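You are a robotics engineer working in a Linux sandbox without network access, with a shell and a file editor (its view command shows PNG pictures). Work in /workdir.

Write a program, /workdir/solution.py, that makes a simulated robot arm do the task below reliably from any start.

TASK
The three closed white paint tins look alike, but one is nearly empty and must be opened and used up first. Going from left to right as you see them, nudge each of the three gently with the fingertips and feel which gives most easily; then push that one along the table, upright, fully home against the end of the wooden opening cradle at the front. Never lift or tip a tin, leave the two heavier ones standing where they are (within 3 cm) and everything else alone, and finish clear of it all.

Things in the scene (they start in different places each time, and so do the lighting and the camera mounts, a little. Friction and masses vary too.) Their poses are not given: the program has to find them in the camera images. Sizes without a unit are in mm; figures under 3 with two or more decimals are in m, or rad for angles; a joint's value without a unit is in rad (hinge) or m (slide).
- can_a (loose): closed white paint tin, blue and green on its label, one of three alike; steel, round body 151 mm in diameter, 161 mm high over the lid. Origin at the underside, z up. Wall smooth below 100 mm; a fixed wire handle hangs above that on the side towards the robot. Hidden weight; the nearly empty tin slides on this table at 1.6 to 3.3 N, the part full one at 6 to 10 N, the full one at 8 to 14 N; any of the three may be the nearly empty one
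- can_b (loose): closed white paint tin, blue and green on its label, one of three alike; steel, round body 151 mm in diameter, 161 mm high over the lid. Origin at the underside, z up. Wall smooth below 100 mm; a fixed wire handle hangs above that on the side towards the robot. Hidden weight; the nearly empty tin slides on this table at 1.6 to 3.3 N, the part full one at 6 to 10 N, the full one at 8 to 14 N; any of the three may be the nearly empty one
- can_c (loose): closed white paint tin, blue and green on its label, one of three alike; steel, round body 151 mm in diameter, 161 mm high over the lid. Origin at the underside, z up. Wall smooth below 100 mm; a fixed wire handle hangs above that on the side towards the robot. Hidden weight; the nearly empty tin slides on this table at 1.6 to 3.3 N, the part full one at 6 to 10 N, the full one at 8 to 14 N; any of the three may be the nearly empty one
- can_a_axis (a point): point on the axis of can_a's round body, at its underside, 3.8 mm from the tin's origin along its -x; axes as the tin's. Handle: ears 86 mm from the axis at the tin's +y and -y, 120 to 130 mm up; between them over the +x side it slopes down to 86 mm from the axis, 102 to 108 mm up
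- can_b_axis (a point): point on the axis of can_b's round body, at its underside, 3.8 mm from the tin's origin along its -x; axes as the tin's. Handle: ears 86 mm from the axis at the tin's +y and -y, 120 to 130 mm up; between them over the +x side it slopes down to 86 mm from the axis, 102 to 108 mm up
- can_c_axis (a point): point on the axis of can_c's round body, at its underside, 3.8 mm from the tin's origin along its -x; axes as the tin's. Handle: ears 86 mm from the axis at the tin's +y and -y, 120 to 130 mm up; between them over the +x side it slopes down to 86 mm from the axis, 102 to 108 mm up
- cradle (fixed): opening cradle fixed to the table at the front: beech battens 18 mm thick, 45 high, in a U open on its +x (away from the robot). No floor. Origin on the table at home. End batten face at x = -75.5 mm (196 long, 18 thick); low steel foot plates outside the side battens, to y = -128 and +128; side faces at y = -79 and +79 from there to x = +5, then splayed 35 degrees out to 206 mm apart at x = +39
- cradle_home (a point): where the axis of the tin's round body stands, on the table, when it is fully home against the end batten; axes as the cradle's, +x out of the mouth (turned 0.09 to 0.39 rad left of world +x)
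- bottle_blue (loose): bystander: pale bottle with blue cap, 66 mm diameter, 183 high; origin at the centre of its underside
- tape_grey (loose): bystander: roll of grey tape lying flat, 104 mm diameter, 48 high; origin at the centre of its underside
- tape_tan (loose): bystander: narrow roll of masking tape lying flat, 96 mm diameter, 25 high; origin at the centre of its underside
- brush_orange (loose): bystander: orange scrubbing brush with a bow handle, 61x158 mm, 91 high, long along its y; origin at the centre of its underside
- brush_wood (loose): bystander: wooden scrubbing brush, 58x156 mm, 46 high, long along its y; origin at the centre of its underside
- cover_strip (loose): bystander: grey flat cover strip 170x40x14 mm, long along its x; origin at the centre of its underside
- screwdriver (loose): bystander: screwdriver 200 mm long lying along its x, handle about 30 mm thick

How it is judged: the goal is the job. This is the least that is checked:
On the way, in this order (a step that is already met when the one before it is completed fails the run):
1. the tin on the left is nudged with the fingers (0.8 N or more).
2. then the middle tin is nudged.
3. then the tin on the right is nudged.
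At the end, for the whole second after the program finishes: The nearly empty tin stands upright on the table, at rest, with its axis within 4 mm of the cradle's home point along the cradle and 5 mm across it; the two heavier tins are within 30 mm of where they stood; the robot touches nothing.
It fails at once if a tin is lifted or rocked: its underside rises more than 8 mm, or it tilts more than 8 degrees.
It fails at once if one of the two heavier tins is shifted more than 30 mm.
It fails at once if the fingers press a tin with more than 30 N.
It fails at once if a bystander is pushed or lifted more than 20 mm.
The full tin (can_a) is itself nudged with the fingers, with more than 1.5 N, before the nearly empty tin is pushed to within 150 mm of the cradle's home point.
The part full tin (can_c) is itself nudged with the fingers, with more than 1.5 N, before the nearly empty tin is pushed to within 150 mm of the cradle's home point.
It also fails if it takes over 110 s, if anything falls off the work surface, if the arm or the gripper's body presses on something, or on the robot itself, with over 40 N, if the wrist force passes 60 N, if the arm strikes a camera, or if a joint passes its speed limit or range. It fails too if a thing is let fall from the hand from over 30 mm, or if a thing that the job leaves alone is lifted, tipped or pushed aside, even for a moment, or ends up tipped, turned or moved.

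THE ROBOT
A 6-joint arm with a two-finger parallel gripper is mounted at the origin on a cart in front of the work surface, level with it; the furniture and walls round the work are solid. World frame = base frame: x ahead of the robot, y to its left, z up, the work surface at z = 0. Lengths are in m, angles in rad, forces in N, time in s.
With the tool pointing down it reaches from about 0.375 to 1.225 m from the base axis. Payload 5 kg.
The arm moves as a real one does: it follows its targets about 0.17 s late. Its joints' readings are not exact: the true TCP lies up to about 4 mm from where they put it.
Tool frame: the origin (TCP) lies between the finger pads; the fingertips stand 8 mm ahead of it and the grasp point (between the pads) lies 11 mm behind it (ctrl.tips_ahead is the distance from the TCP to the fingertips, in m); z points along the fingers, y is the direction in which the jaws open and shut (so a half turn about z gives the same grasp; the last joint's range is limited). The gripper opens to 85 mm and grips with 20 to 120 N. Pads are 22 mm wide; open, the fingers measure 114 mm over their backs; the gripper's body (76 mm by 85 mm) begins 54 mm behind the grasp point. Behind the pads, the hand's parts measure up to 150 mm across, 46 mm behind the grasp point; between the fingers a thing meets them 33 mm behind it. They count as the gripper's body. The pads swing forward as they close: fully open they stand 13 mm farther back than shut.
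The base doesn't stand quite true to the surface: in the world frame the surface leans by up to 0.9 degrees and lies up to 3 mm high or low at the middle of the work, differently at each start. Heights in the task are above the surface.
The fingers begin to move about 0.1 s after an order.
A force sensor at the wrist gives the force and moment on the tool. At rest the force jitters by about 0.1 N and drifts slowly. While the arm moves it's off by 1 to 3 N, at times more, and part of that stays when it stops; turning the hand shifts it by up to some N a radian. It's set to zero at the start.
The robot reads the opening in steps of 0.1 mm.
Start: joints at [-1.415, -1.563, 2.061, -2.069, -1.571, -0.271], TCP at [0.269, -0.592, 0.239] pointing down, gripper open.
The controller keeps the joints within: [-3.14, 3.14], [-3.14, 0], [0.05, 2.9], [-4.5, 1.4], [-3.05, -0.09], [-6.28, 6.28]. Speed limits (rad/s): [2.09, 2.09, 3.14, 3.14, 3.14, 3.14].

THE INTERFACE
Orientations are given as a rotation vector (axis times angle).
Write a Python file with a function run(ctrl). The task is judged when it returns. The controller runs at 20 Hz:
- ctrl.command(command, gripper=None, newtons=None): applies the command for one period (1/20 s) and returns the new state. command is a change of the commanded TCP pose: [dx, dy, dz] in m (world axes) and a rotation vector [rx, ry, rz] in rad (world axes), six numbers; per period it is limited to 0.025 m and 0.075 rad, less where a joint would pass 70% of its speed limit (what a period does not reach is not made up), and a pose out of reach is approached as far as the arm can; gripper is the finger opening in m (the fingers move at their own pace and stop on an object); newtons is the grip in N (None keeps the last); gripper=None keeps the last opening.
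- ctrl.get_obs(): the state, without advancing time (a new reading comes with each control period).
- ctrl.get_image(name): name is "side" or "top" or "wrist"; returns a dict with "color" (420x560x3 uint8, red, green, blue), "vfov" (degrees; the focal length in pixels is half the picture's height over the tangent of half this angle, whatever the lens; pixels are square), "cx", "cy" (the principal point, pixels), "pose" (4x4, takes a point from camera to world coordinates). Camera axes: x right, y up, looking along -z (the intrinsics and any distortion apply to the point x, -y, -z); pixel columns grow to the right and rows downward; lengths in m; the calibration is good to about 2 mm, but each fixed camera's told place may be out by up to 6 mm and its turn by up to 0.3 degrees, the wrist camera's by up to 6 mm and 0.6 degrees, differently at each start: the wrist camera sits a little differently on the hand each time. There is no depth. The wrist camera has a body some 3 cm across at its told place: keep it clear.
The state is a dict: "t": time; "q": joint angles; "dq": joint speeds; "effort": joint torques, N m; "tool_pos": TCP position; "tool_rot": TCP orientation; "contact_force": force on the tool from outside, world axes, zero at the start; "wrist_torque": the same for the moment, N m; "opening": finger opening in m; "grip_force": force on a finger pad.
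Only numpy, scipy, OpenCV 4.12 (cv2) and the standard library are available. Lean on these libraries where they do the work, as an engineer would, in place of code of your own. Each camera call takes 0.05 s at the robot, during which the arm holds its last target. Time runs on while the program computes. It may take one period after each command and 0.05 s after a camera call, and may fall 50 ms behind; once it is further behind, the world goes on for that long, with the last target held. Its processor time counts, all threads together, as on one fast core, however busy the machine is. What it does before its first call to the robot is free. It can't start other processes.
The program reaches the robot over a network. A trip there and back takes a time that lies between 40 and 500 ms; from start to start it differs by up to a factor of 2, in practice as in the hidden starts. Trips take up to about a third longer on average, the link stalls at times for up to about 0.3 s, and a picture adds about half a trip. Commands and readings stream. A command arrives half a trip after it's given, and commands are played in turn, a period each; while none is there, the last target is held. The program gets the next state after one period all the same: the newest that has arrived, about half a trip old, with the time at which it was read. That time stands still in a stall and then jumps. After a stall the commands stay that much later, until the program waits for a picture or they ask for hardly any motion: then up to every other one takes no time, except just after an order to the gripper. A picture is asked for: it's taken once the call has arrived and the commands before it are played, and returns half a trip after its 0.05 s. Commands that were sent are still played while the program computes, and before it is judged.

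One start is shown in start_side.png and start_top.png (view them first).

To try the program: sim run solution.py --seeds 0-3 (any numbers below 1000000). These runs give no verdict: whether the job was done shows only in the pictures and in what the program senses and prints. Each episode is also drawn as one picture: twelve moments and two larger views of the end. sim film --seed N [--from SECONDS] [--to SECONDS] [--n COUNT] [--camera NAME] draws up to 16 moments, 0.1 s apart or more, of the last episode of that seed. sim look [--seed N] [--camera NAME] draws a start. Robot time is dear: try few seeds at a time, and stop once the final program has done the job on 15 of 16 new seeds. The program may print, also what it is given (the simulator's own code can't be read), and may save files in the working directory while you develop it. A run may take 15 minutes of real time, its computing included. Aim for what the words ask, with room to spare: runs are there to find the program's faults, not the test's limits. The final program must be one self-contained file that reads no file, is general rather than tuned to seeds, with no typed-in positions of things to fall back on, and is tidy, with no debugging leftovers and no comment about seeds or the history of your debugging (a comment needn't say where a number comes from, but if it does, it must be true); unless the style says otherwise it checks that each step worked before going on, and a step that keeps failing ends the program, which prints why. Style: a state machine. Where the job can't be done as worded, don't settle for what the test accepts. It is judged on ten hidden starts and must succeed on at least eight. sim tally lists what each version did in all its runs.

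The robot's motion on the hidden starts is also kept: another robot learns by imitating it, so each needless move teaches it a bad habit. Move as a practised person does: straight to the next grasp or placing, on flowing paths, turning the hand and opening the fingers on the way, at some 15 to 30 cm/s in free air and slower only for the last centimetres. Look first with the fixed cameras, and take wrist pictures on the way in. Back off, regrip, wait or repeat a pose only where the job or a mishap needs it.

View /workdir/start_side.png

View /workdir/start_top.png

```bash
cd /workdir; ls -la; sim --help; nproc; python3 -c "import cv2,scipy,numpy;print(cv2.__version__,scipy.__version__,numpy.__version__)"
```

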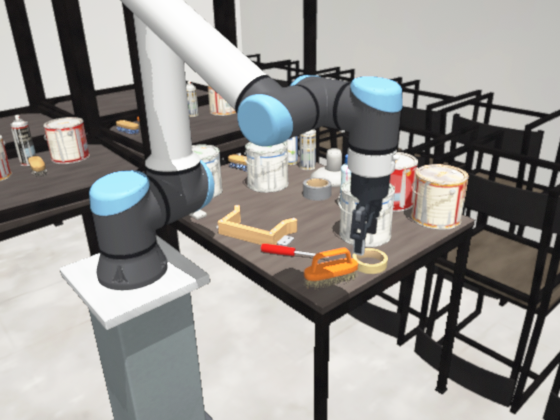

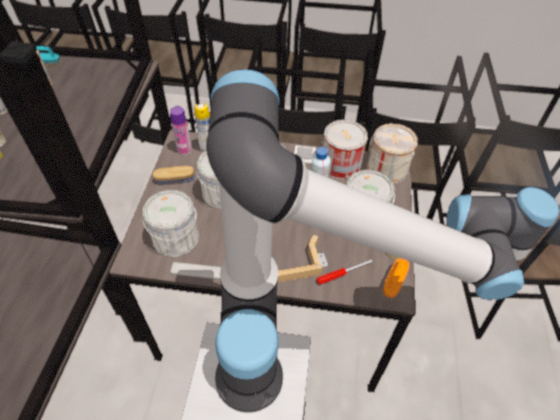

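```text
total 672
drwxr-xr-x  3 agent agent   4096 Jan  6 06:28 .
drwxr-xr-x 23 root  root    4096 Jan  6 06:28 ..
drwxr-xr-x  2 agent agent   4096 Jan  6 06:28 pics
-rw-r--r--  1 agent agent 294993 Jan  1  1970 start_side.png
-rw-r--r--  1 agent agent 372970 Jan  1  1970 start_top.png
usage: sim [-h] {run,look,film,tally} ...

positional arguments:
  {run,look,film,tally}

options:
  -h, --help            show this help message and exit
4
4.12.0 1.16.1 2.3.5
```

```bash
cd /workdir; for c in run look film tally; do sim $c --help; done; ls pics; for s in 1 2 3; do sim look --seed $s; done; ls -R .
```

```text
usage: sim run [-h] [--seeds SEEDS] [--film] program

positional arguments:
  program

options:
  -h, --help     show this help message and exit
  --seeds SEEDS
  --film
usage: sim look [-h] [--seed SEED] [--camera CAMERA]

options:
  -h, --help       show this help message and exit
  --seed SEED
  --camera CAMERA
usage: sim film [-h] [--seed SEED] [--from START] [--to STOP] [--n N]
                [--camera CAMERA]

options:
  -h, --help       show this help message and exit
  --seed SEED
  --from START
  --to STOP
  --n N
  --camera CAMERA
usage: sim tally [-h] [program]

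positional arguments:
  program

options:
  -h, --help  show this help message and exit
picture: /workdir/pics/look_1.png
picture: /workdir/pics/look_2.png
picture: /workdir/pics/look_3.png
.:
pics
start_side.png
start_top.png

./pics:
look_1.png
look_2.png
look_3.png
```

View /workdir/pics/look_1.png

View /workdir/pics/look_2.png

View /workdir/pics/look_3.png

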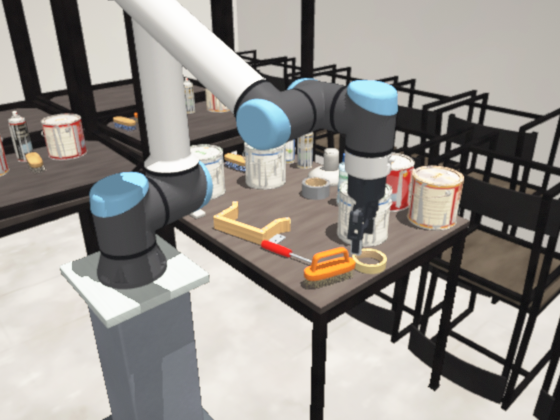

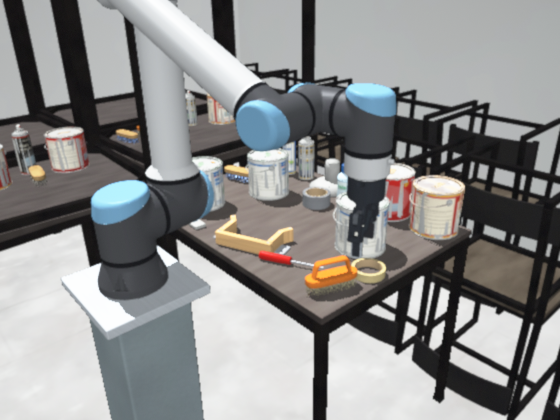

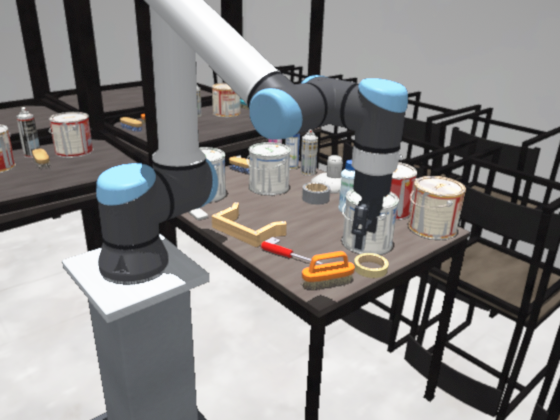

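```bash
cd /workdir; mkdir -p dev; for s in 1 2 3 4 5 6; do sim look --seed $s --camera top; ls pics; cp $(ls -t pics/*.png|head -1) dev/top$s.png; done; sim look --seed 1 --camera wrist;  cp $(ls -t pics/*.png|head -1) dev/wr1.png
python3 -c "
import cv2,numpy as np
I=[cv2.imread(f'dev/top{s}.png') for s in range(1,7)];print(I[0].shape)
cv2.imwrite('dev/m.png',np.vstack([np.hstack(I[:3]),np.hstack(I[3:])]))"
```

View /workdir/dev/m.png

View /workdir/dev/wr1.png

```text
picture: /workdir/pics/look_4.png
look_1.png
look_2.png
look_3.png
look_4.png
picture: /workdir/pics/look_5.png
look_1.png
look_2.png
look_3.png
look_4.png
look_5.png
picture: /workdir/pics/look_6.png
look_1.png
look_2.png
look_3.png
look_4.png
look_5.png
look_6.png
picture: /workdir/pics/look_7.png
look_1.png
look_2.png
look_3.png
look_4.png
look_5.png
look_6.png
look_7.png
picture: /workdir/pics/look_8.png
look_1.png
look_2.png
look_3.png
look_4.png
look_5.png
look_6.png
look_7.png
look_8.png
picture: /workdir/pics/look_9.png
look_1.png
look_2.png
look_3.png
look_4.png
look_5.png
look_6.png
look_7.png
look_8.png
look_9.png
picture: /workdir/pics/look_10.png
(420, 560, 3)
```

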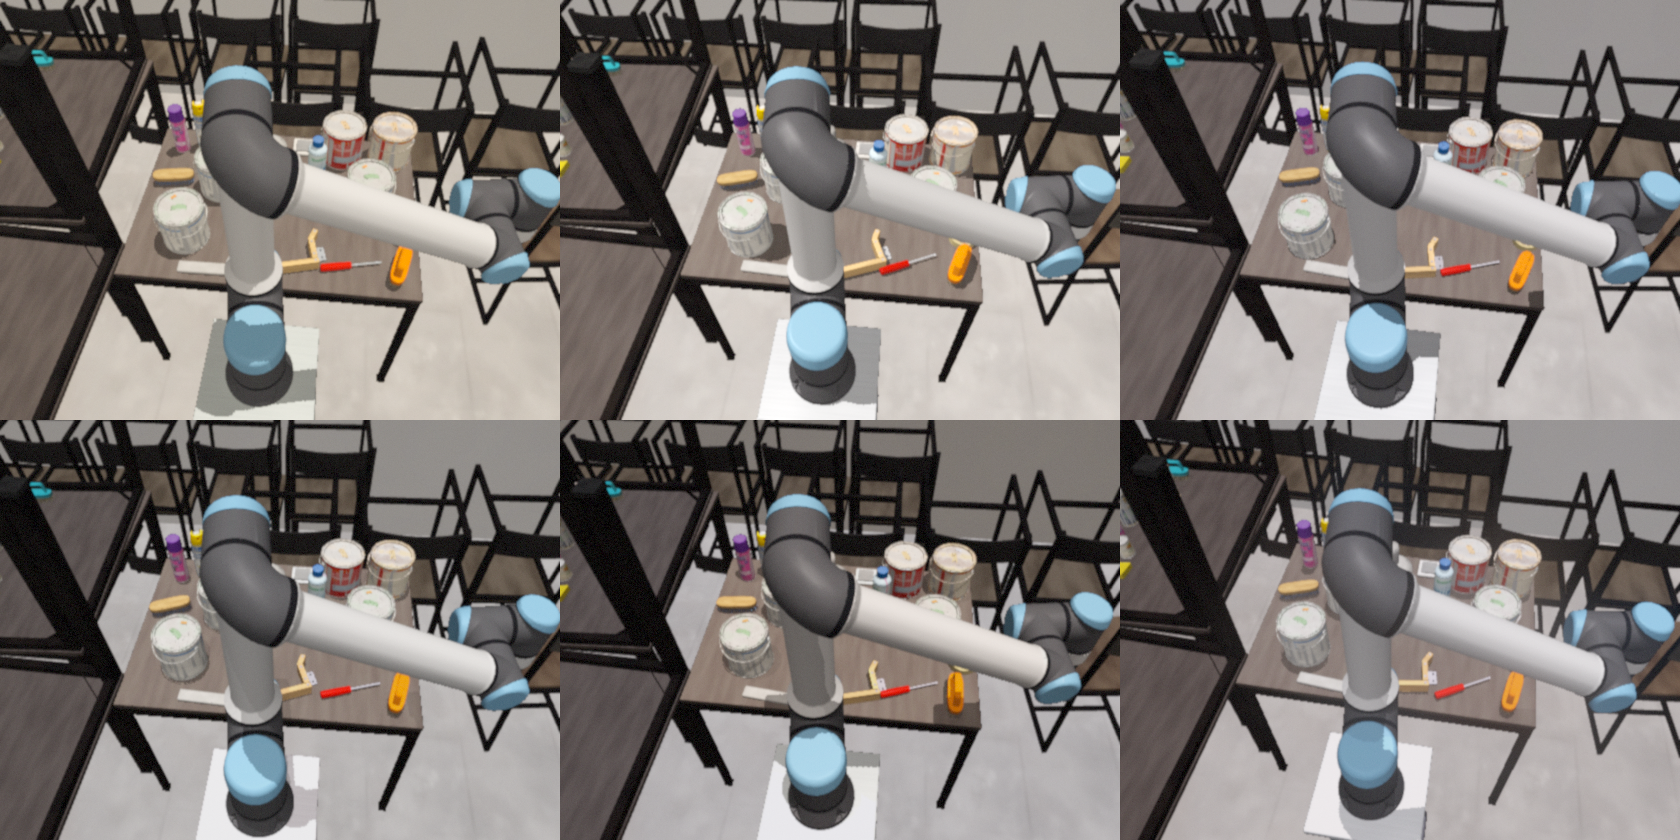

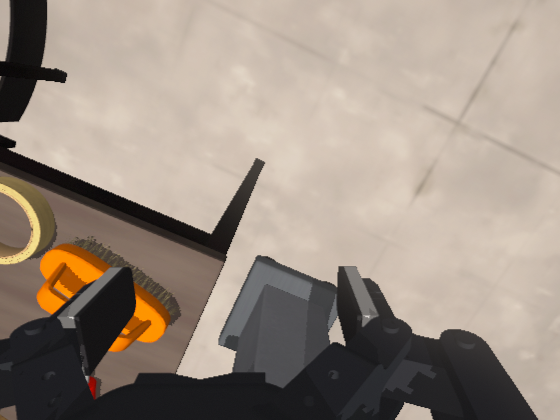

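```bash
cd /workdir; cat > dev/p0.py <<'E'
import numpy as np, pickle, time
def run(ctrl):
    np.set_printoptions(precision=4,suppress=True)
    o=ctrl.get_obs(); print(o, ctrl.tips_ahead, [a for a in dir(ctrl) if not a.startswith('_')])
    D={}
    for n in ('side','top','wrist'):
        im=ctrl.get_image(n); D[n]=im
        print(n,{k:v for k,v in im.items() if k!='color'}, ctrl.get_obs()['t'])
    D['obs']=o
    pickle.dump(D,open('/workdir/dev/p0_%d.pkl'%(int(D['side']['color'].sum())%100000),'wb'))
E
sim run dev/p0.py --seeds 1; ls dev . pics
```

```text
seed 1: ran (2.0 s)
  peaks (forces smoothed over 0.04 s; joint_speed as a share of its limit): {'wrist_N': 0.03, 'joint_speed': 0.0}
  printed:
    {'t': 0.0, 'q': array([-1.415 , -1.5633,  2.0612, -2.0688, -1.5708, -0.271 ]), 'dq': array([-0.0002,  0.0004, -0.0017,  0.0003,  0.001 ,  0.001 ]), 'effort': array([  0.5026, -42.052 , -41.3974,  -4.1054,   0.0348,   0.0042]), 'tool_pos': array([ 0.2691, -0.5917,  0.2393]), 'tool_rot': array([ 2.6414, -1.7006,  0.0001]), 'contact_force': array([0., 0., 0.]), 'wrist_torque': array([0.0115, 0.0077, 0.0043]), 'grip_force': 0.0, 'opening': 0.08536500000000001} 0.008 ['MotionError', 'command', 'get_image', 'get_obs', 'tips_ahead']
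    side {'vfov': 45.67883151174644, 'cx': 278.0969839993711, 'cy': 207.04684904518774, 'pose': array([[ 0.7536,  0.3096, -0.5799, -0.4462],
           [-0.6571,  0.3305, -0.6775, -1.1627],
           [-0.0181,  0.8916,  0.4525,  0.784 ],
           [ 0.    ,  0.    ,  0.    ,  1.    ]])} 0.1667
    top {'vfov': 47.862640842238804, 'cx': 280.6347934212369, 'cy': 218.1424998945916, 'pose': array([[ 0.1063,  0.797 , -0.5946, -0.4432],
           [-0.9942,  0.0756, -0.0763, -0.1217],
           [-0.0159,  0.5993,  0.8004,  1.3228],
           [ 0.    ,  0.    ,  0.    ,  1.    ]])} 0.3917
    wrist {'vfov': 63.24972272469604, 'cx': 282.78999964103616, 'cy': 203.63132323023905, 'pose': array([[-0.9102,  0.398 ,  0.1148,  0.2832],
           [-0.4143, -0.874 , -0.254 , -0.6614],
           [-0.0008, -0.2787,  0.9604,  0.3737],
           [ 0.    ,  0.    ,  0.    ,  1.    ]])} 0.6333
1 run
.:
dev
pics
start_side.png
start_top.png

dev:
m.png
p0.py
p0_24823.pkl
top1.png
top2.png
top3.png
top4.png
top5.png
top6.png
wr1.png

pics:
look_1.png
look_10.png
look_2.png
look_3.png
look_4.png
look_5.png
look_6.png
look_7.png
look_8.png
look_9.png
```

```bash
cd /workdir; cat > dev/util.py <<'E'
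import numpy as np, cv2, pickle
from scipy.spatial.transform import Rotation as Rot
np.set_printoptions(precision=4,suppress=True)
def proj(im,P):
    T=im['pose'];f=210/np.tan(np.radians(im['vfov'])/2)
    c=(np.asarray(P)-T[:3,3])@T[:3,:3]
    return np.stack([im['cx']+f*c[...,0]/-c[...,2], im['cy']-f*c[...,1]/-c[...,2]],-1)
def back(im,uv,z):
    T=im['pose'];f=210/np.tan(np.radians(im['vfov'])/2)
    d=T[:3,:3]@np.array([(uv[0]-im['cx'])/f,-(uv[1]-im['cy'])/f,-1])
    return T[:3,3]+d*(z-T[2,3])/d[2]
def rect(im,z,x0=0.2,x1=1.2,y0=-0.65,y1=0.65,res=0.0015):
    X,Y=np.meshgrid(np.arange(x1,x0,-res),np.arange(y1,y0,-res),indexing='ij')
    uv=proj(im,np.stack([X,Y,0*X+z],-1)).astype('f4')
    r=cv2.remap(im['color'],uv[...,0],uv[...,1],cv2.INTER_CUBIC)[...,::-1].copy()
    for x in np.arange(x0,x1,0.1):
        v=int((x1-x)/res);cv2.line(r,(0,v),(12,v),(0,255,0));cv2.putText(r,'%.1f'%x,(12,v),0,.4,(0,255,0))
        for y in np.arange(-0.6,0.61,0.1): cv2.circle(r,(int((y1-y)/res),v),1,(0,255,0),-1)
    for y in np.arange(-0.6,0.61,0.1): cv2.putText(r,'%.1f'%y,(int((y1-y)/res)-10,12),0,.4,(0,255,0))
    return r
def fk(q):
    d=[0.1807,0,0,0.17415,0.11985,0.11655];a=[0,-0.6127,-0.57155,0,0,0];al=[np.pi/2,0,0,np.pi/2,-np.pi/2,0]
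    T=np.diag([-1.,-1,1,1]);out=[]
    for i in range(6):
        c,s,ca,sa=np.cos(q[i]),np.sin(q[i]),np.cos(al[i]),np.sin(al[i])
        T=T@np.array([[c,-s*ca,s*sa,a[i]*c],[s,c*ca,-c*sa,a[i]*s],[0,sa,ca,d[i]],[0,0,0,1]]);out.append(T)
    return out
E
cd dev; python3 -c "
from util import *
D=pickle.load(open('p0_24823.pkl','rb'));o=D['obs']
T=np.eye(4);T[:3,:3]=Rot.from_rotvec(o['tool_rot']).as_matrix();T[:3,3]=o['tool_pos']
print(T);F=fk(o['q']);print(F[-1]);print(np.linalg.inv(F[-1])@T);print(np.linalg.inv(T)@D['wrist']['pose'])
cv2.imwrite('m.png',np.vstack([np.hstack([rect(D[n],z) for n in ('top','side')]) for z in (0,.161)]))
cv2.imwrite('m2.png',cv2.resize(D['side']['color'][110:320,150:490,::-1],None,fx=4,fy=4,interpolation=cv2.INTER_CUBIC))
"
```

View /workdir/dev/m.png

View /workdir/dev/m2.png

```text
[[ 0.414  -0.9103  0.      0.2691]
 [-0.9103 -0.414  -0.0001 -0.5917]
 [ 0.0001  0.     -1.      0.2393]
 [ 0.      0.      0.      1.    ]]
[[-0.9103 -0.414   0.      0.2693]
 [-0.414   0.9103 -0.0001 -0.592 ]
 [ 0.     -0.0001 -1.      0.4039]
 [ 0.      0.      0.      1.    ]]
[[ 0.      1.      0.      0.0001]
 [-1.      0.     -0.      0.0004]
 [-0.     -0.      1.      0.1645]
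 [ 0.      0.      0.      1.    ]]
[[ 0.0003  0.9603  0.2788  0.0693]
 [ 1.     -0.0006  0.0007  0.016 ]
 [ 0.0008  0.2788 -0.9603 -0.1344]
 [ 0.      0.      0.      1.    ]]
```

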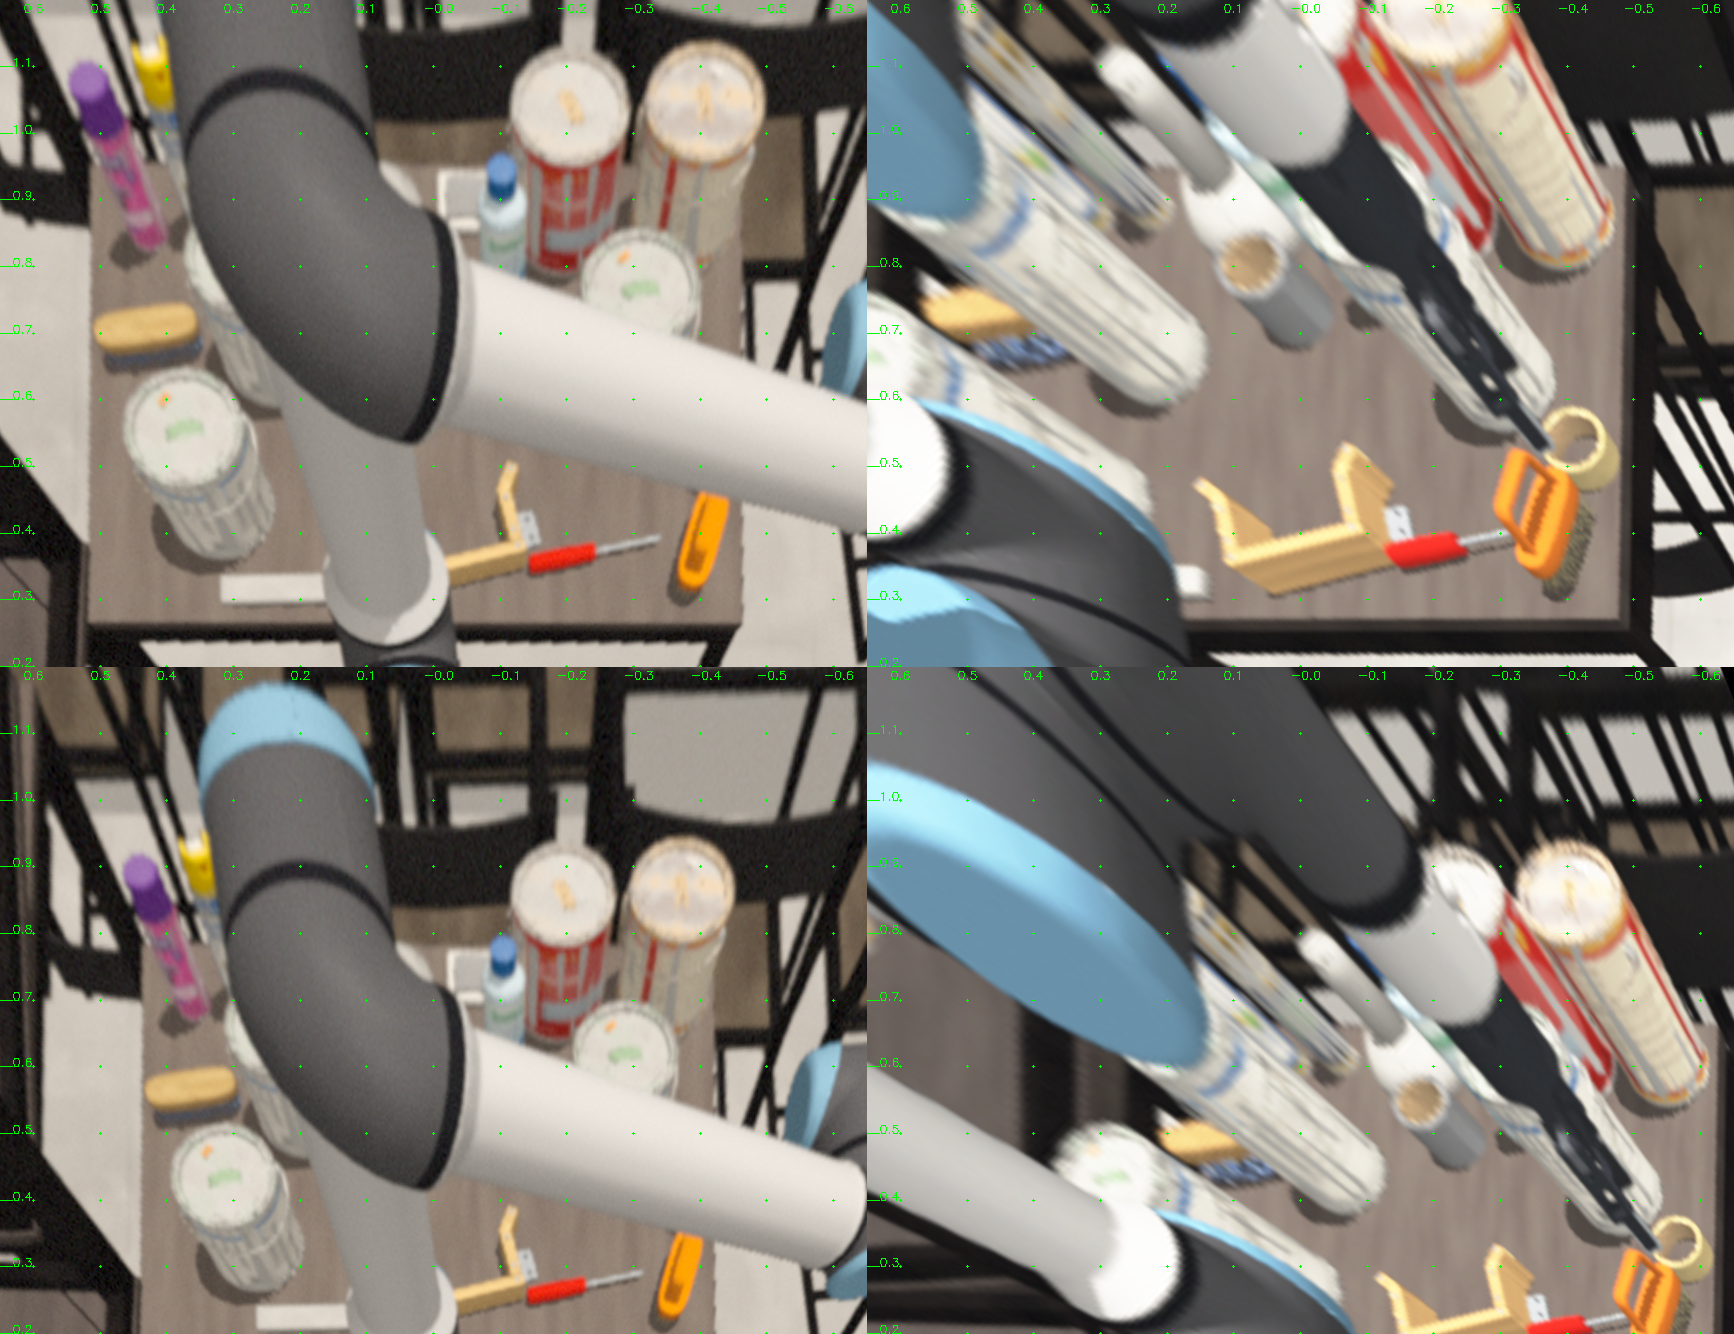

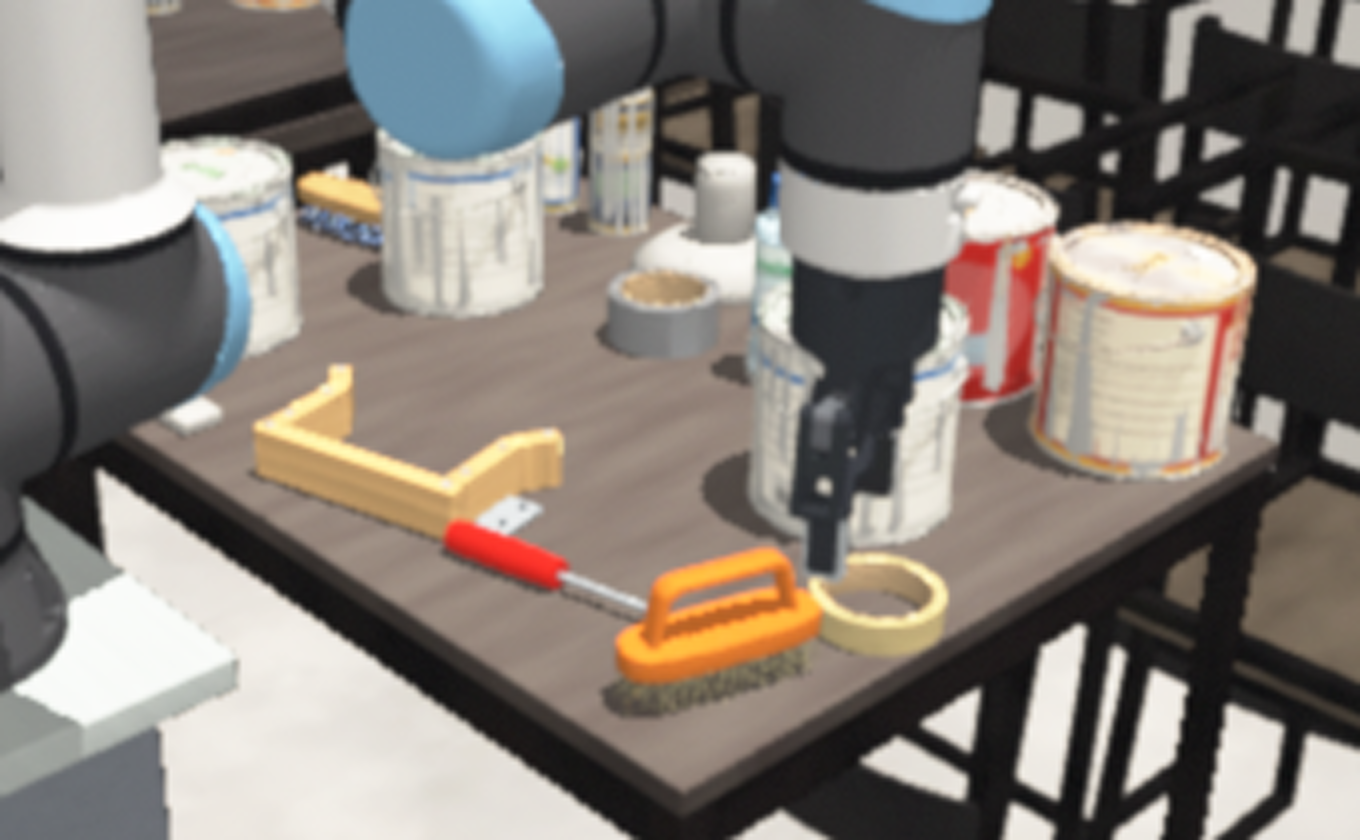

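```bash
cd /workdir; cat > dev/p1.py <<'E'
import numpy as np, pickle
from scipy.spatial.transform import Rotation as Rot
def ori(yaw,tilt):
    return Rot.from_euler('z',yaw)*Rot.from_euler('y',-tilt)*Rot.from_euler('x',np.pi)
def run(ctrl):
    o=ctrl.get_obs(); D={'ims':[],'log':[]}
    for n in ('side','top'): D[n]=ctrl.get_image(n)
    S={'p':o['tool_pos'].copy(),'R':Rot.from_rotvec(o['tool_rot'])}
    def go(p,R,T):
        p0,R0=S['p'].copy(),S['R']; rv=(R*R0.inv()).as_rotvec(); n=int(T*20)
        for i in range(1,n+1):
            s=i/n; s=s*s*(3-2*s)
            pp=p0+(np.array(p)-p0)*s; RR=Rot.from_rotvec(rv*s)*R0
            o=ctrl.command(np.r_[pp-S['p'],(RR*S['R'].inv()).as_rotvec()],gripper=0.06)
            S['p'],S['R']=pp,RR; D['log'].append((o,pp,RR.as_rotvec()))
    for p,yaw,tilt,T in [((0.50,-0.25,0.36),-1.14,0.0,1.8),((0.50,0.05,0.36),-1.14,0.15,1.3),((0.47,0.28,0.30),-1.14,0.35,1.2)]:
        go(p,ori(yaw,tilt),T)
        D['ims'].append({n:ctrl.get_image(n) for n in ('wrist','top','side')})
    k=int(D['side']['color'].sum())%100000
    print(k)
    pickle.dump(D,open('/workdir/dev/p1_%d.pkl'%k,'wb'))
E
sim run dev/p1.py --seeds 1-3; cd dev; cat > v1.py <<'E'
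from util import *
import glob,os
rows=[]
for f in sorted(glob.glob('p1_*.pkl'),key=os.path.getmtime)[-3:]:
    D=pickle.load(open(f,'rb'))
    rows.append(np.hstack([v['wrist']['color'] for v in D['ims']]))
rows.append(np.hstack([v['top']['color'] for v in D['ims']]))
rows.append(np.hstack([v['side']['color'] for v in D['ims']]))
cv2.imwrite('m.png',np.vstack(rows)[...,::-1])
E
python3 v1.py
```

View /workdir/dev/m.png

```text
seed 1: ran (8.32 s)
  peaks (forces smoothed over 0.04 s; joint_speed as a share of its limit): {'wrist_N': 1.34, 'joint_speed': 0.34}
  printed:
    24823
seed 2: ran (8.21 s)
  peaks (forces smoothed over 0.04 s; joint_speed as a share of its limit): {'wrist_N': 1.28, 'joint_speed': 0.34}
  printed:
    84767
seed 3: ran (9.17 s)
  peaks (forces smoothed over 0.04 s; joint_speed as a share of its limit): {'wrist_N': 1.26, 'joint_speed': 0.34}
  printed:
    96776
seed 1 drawn, picture: /workdir/pics/film_4_1.png
seed 2 drawn, picture: /workdir/pics/film_4_2.png
seed 3 drawn, picture: /workdir/pics/film_4_3.png
3 run
```

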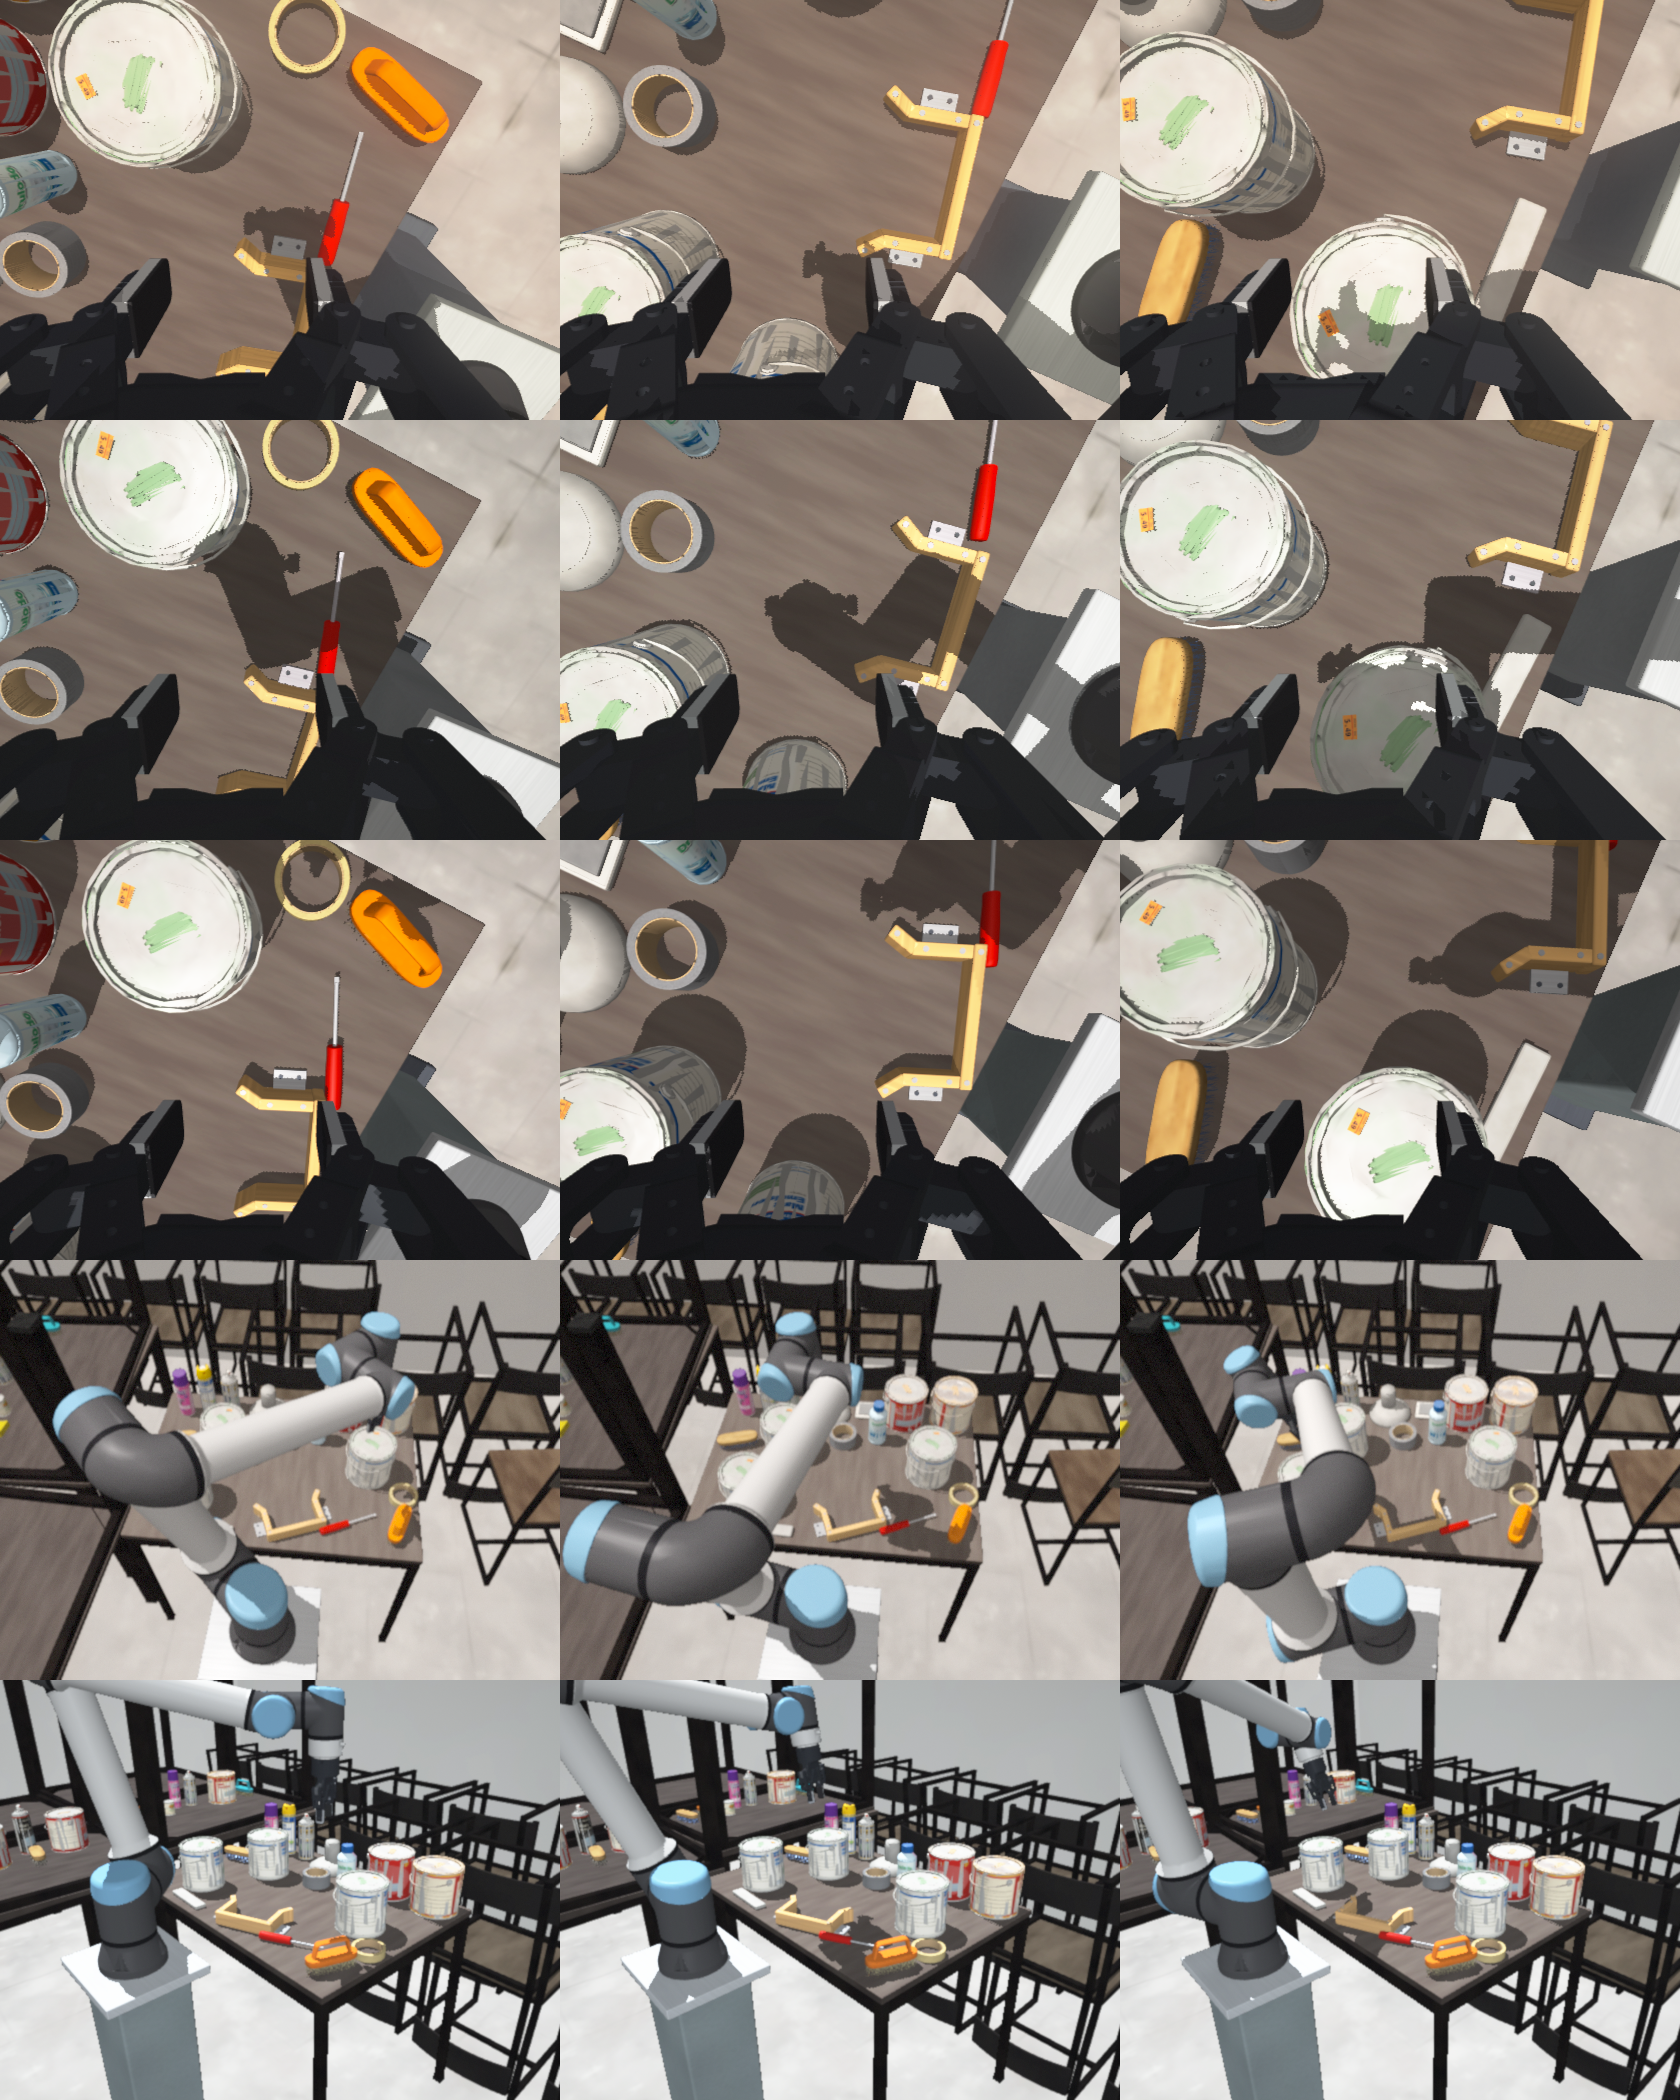

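```bash
cd /workdir/dev; cat > v2.py <<'E'
from util import *
D=pickle.load(open('p1_24823.pkl','rb'))
def up(c): return cv2.resize((255*(c[...,::-1]/255.)**0.5).astype('u1'),None,fx=3,fy=3,interpolation=cv2.INTER_CUBIC)
a=up(D['top']['color'][:,:280]);b=up(D['ims'][0]['side']['color'][:,:330])
cv2.imwrite('m.png',np.hstack([a,b]))
D=pickle.load(open('p1_96776.pkl','rb'))
cv2.imwrite('m2.png',np.vstack([np.hstack([rect(v['wrist'],z,x1=1.0,y0=-.5,y1=.55,res=0.0017) for v in D['ims']]) for z in (0.045,.161)]))
E
python3 v2.py
```

View /workdir/dev/m.png

View /workdir/dev/m2.png

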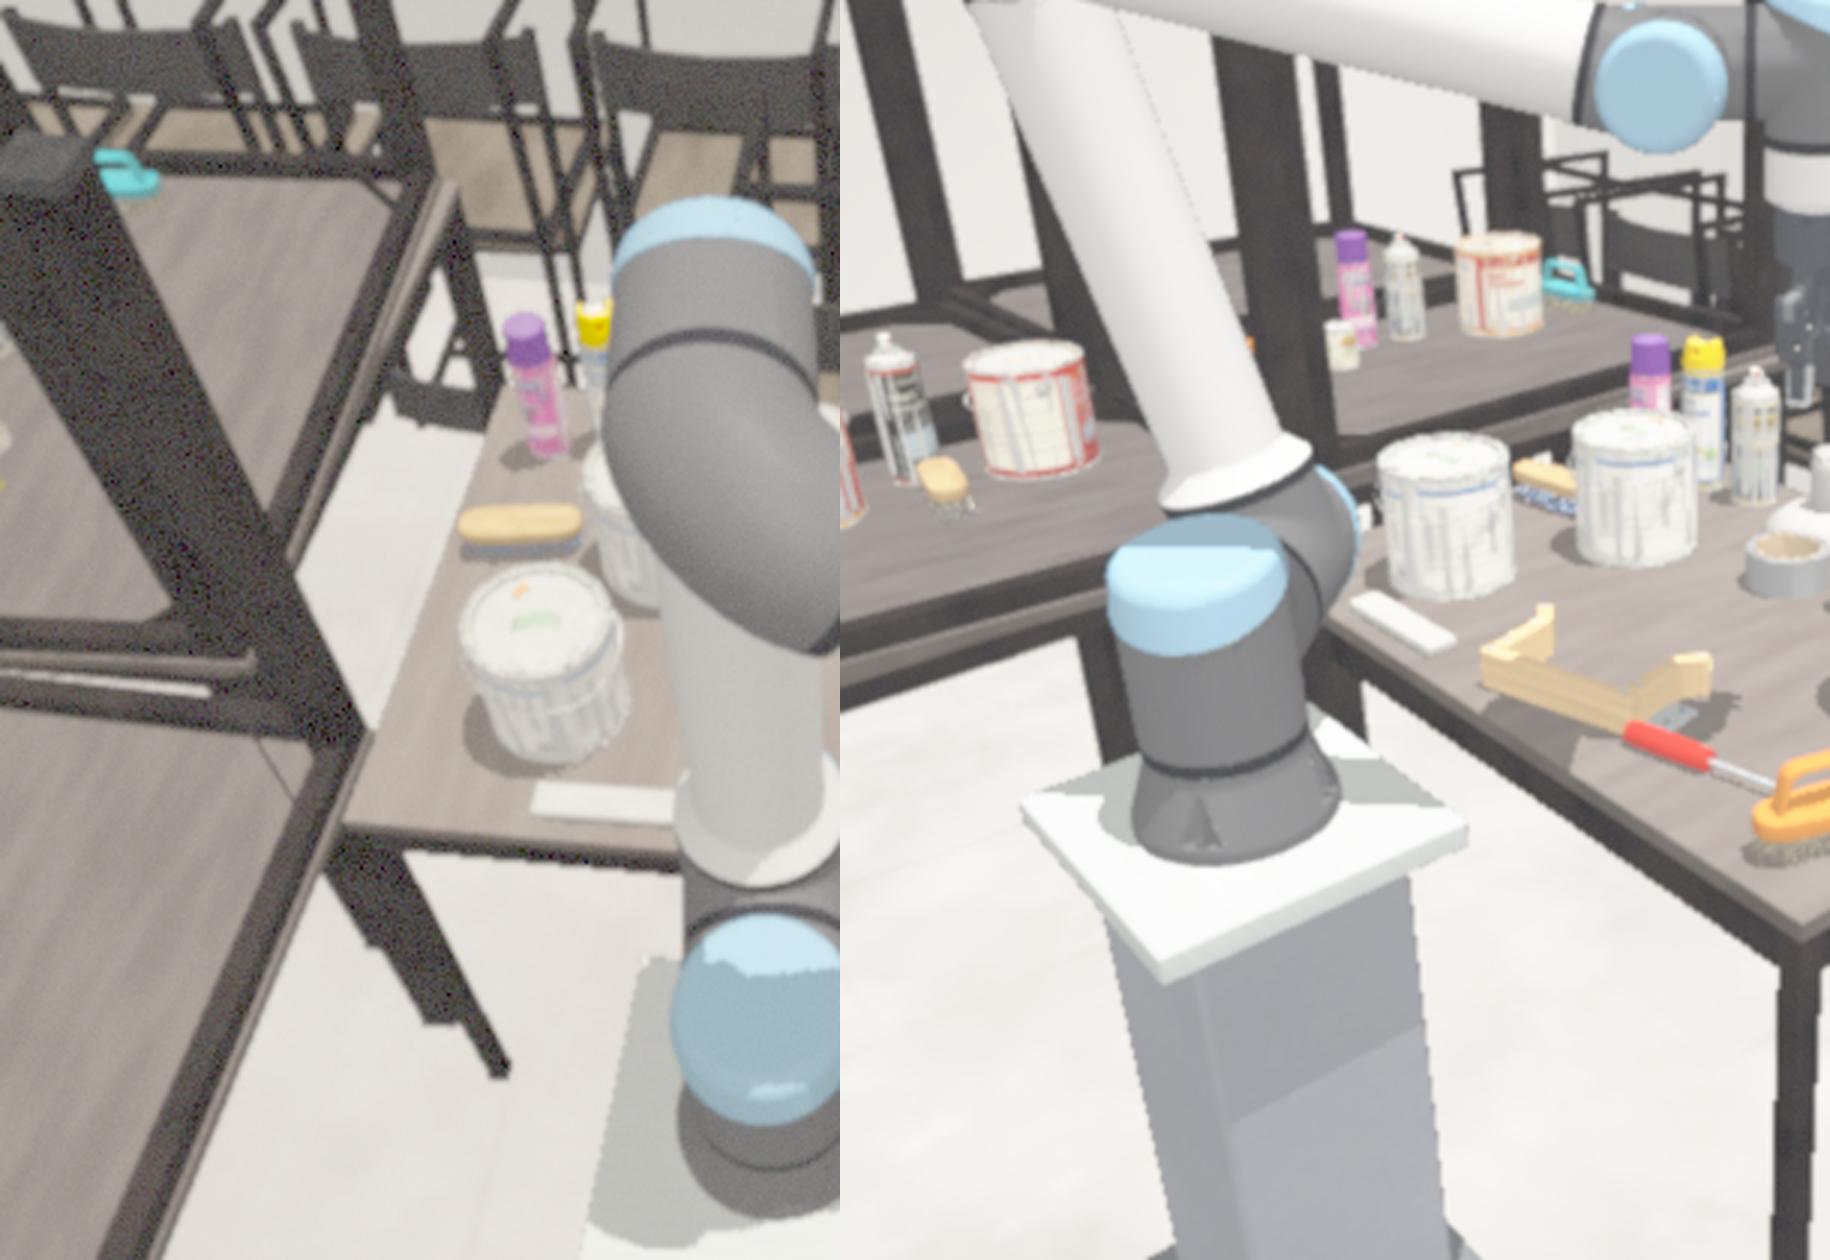

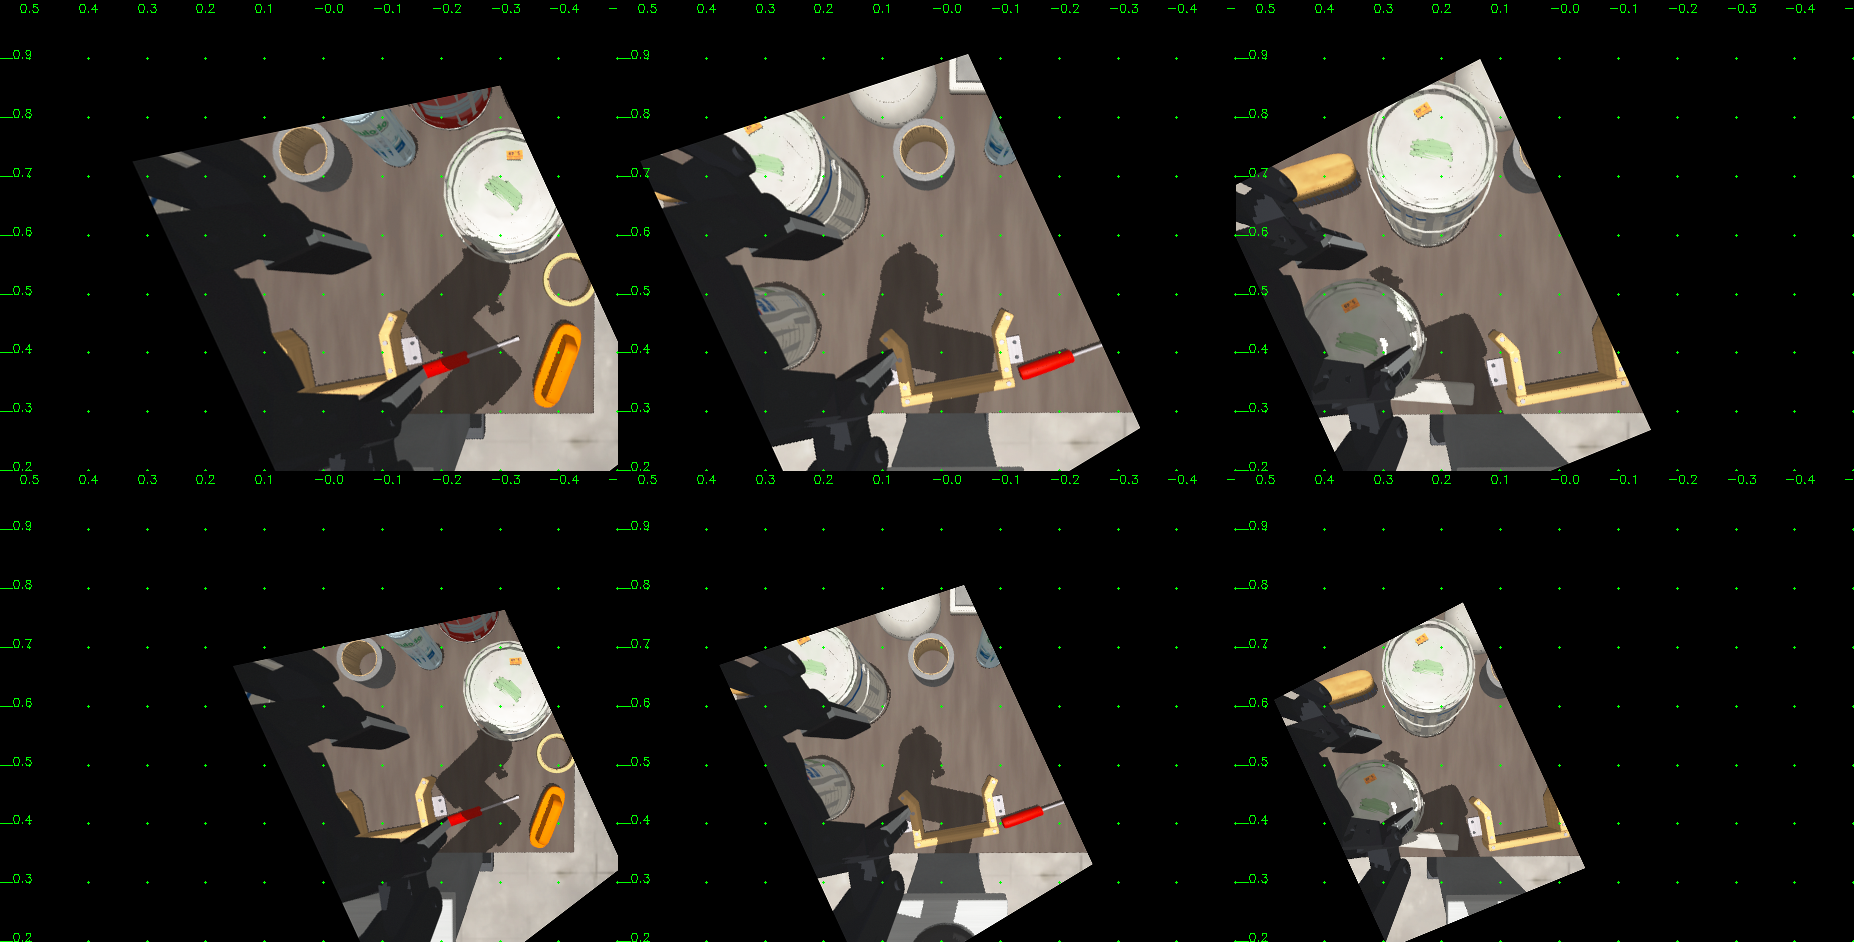

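```bash
cd /workdir/dev; cat > v3.py <<'E'
from util import *
D=pickle.load(open('p1_24823.pkl','rb'))
t,s=D['top'],D['side']
for nm,im,uv in [('top legA base',t,(372,732)),('top leg edge',t,(296,575)),('top leg tip r',t,(92,150)),('tip l',t,(15,135)),('tip',t,(55,195)),('tbl corner B',t,(255,660)),('tblB far',t,(457,185)),('tblA near',t,(160,1255)),('side r',s,(495,430)),('side r2',s,(470,60)),('side l',s,(375,40)),('side l2',s,(415,370))]:
    print(nm,[back(im,np.array(uv)/3,z)[:2].round(3).tolist() for z in (0,.05,.1,.2,.4,.6,.75,.8)])
E
python3 v3.py
```

```text
top legA base [[0.381, 0.52], [0.35, 0.495], [0.319, 0.471], [0.256, 0.423], [0.132, 0.326], [0.007, 0.229], [-0.086, 0.156], [-0.117, 0.132]]
top leg edge [[0.597, 0.683], [0.558, 0.653], [0.519, 0.622], [0.44, 0.561], [0.283, 0.44], [0.125, 0.318], [0.007, 0.227], [-0.032, 0.196]]
top leg tip r [[1.434, 1.314], [1.363, 1.26], [1.292, 1.205], [1.15, 1.097], [0.866, 0.88], [0.582, 0.663], [0.37, 0.5], [0.299, 0.446]]
tip l [[1.464, 1.459], [1.392, 1.399], [1.319, 1.339], [1.175, 1.22], [0.887, 0.981], [0.599, 0.742], [0.383, 0.563], [0.31, 0.503]]
tip [[1.313, 1.321], [1.247, 1.267], [1.181, 1.212], [1.048, 1.103], [0.782, 0.885], [0.517, 0.667], [0.317, 0.503], [0.251, 0.449]]
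tbl corner B [[0.467, 0.688], [0.432, 0.657], [0.398, 0.626], [0.329, 0.565], [0.191, 0.443], [0.054, 0.32], [-0.049, 0.229], [-0.084, 0.198]]
tblB far [[1.392, 0.699], [1.322, 0.668], [1.253, 0.637], [1.114, 0.575], [0.837, 0.451], [0.559, 0.327], [0.351, 0.234], [0.282, 0.203]]
tblA near [[-0.182, 0.538], [-0.192, 0.513], [-0.202, 0.488], [-0.222, 0.438], [-0.261, 0.339], [-0.301, 0.239], [-0.33, 0.164], [-0.34, 0.139]]
side r [[0.605, 0.874], [0.538, 0.744], [0.471, 0.614], [0.337, 0.354], [0.069, -0.165], [-0.199, -0.685], [-0.401, -1.074], [-0.468, -1.204]]
side r2 [[3.09, 5.47], [2.864, 5.047], [2.639, 4.624], [2.188, 3.778], [1.286, 2.086], [0.384, 0.394], [-0.293, -0.875], [-0.518, -1.298]]
side l [[3.208, 6.692], [2.975, 6.191], [2.742, 5.69], [2.276, 4.689], [1.344, 2.685], [0.412, 0.681], [-0.288, -0.822], [-0.521, -1.323]]
side l2 [[0.661, 1.252], [0.591, 1.098], [0.52, 0.944], [0.379, 0.636], [0.096, 0.02], [-0.186, -0.596], [-0.398, -1.058], [-0.469, -1.212]]
```

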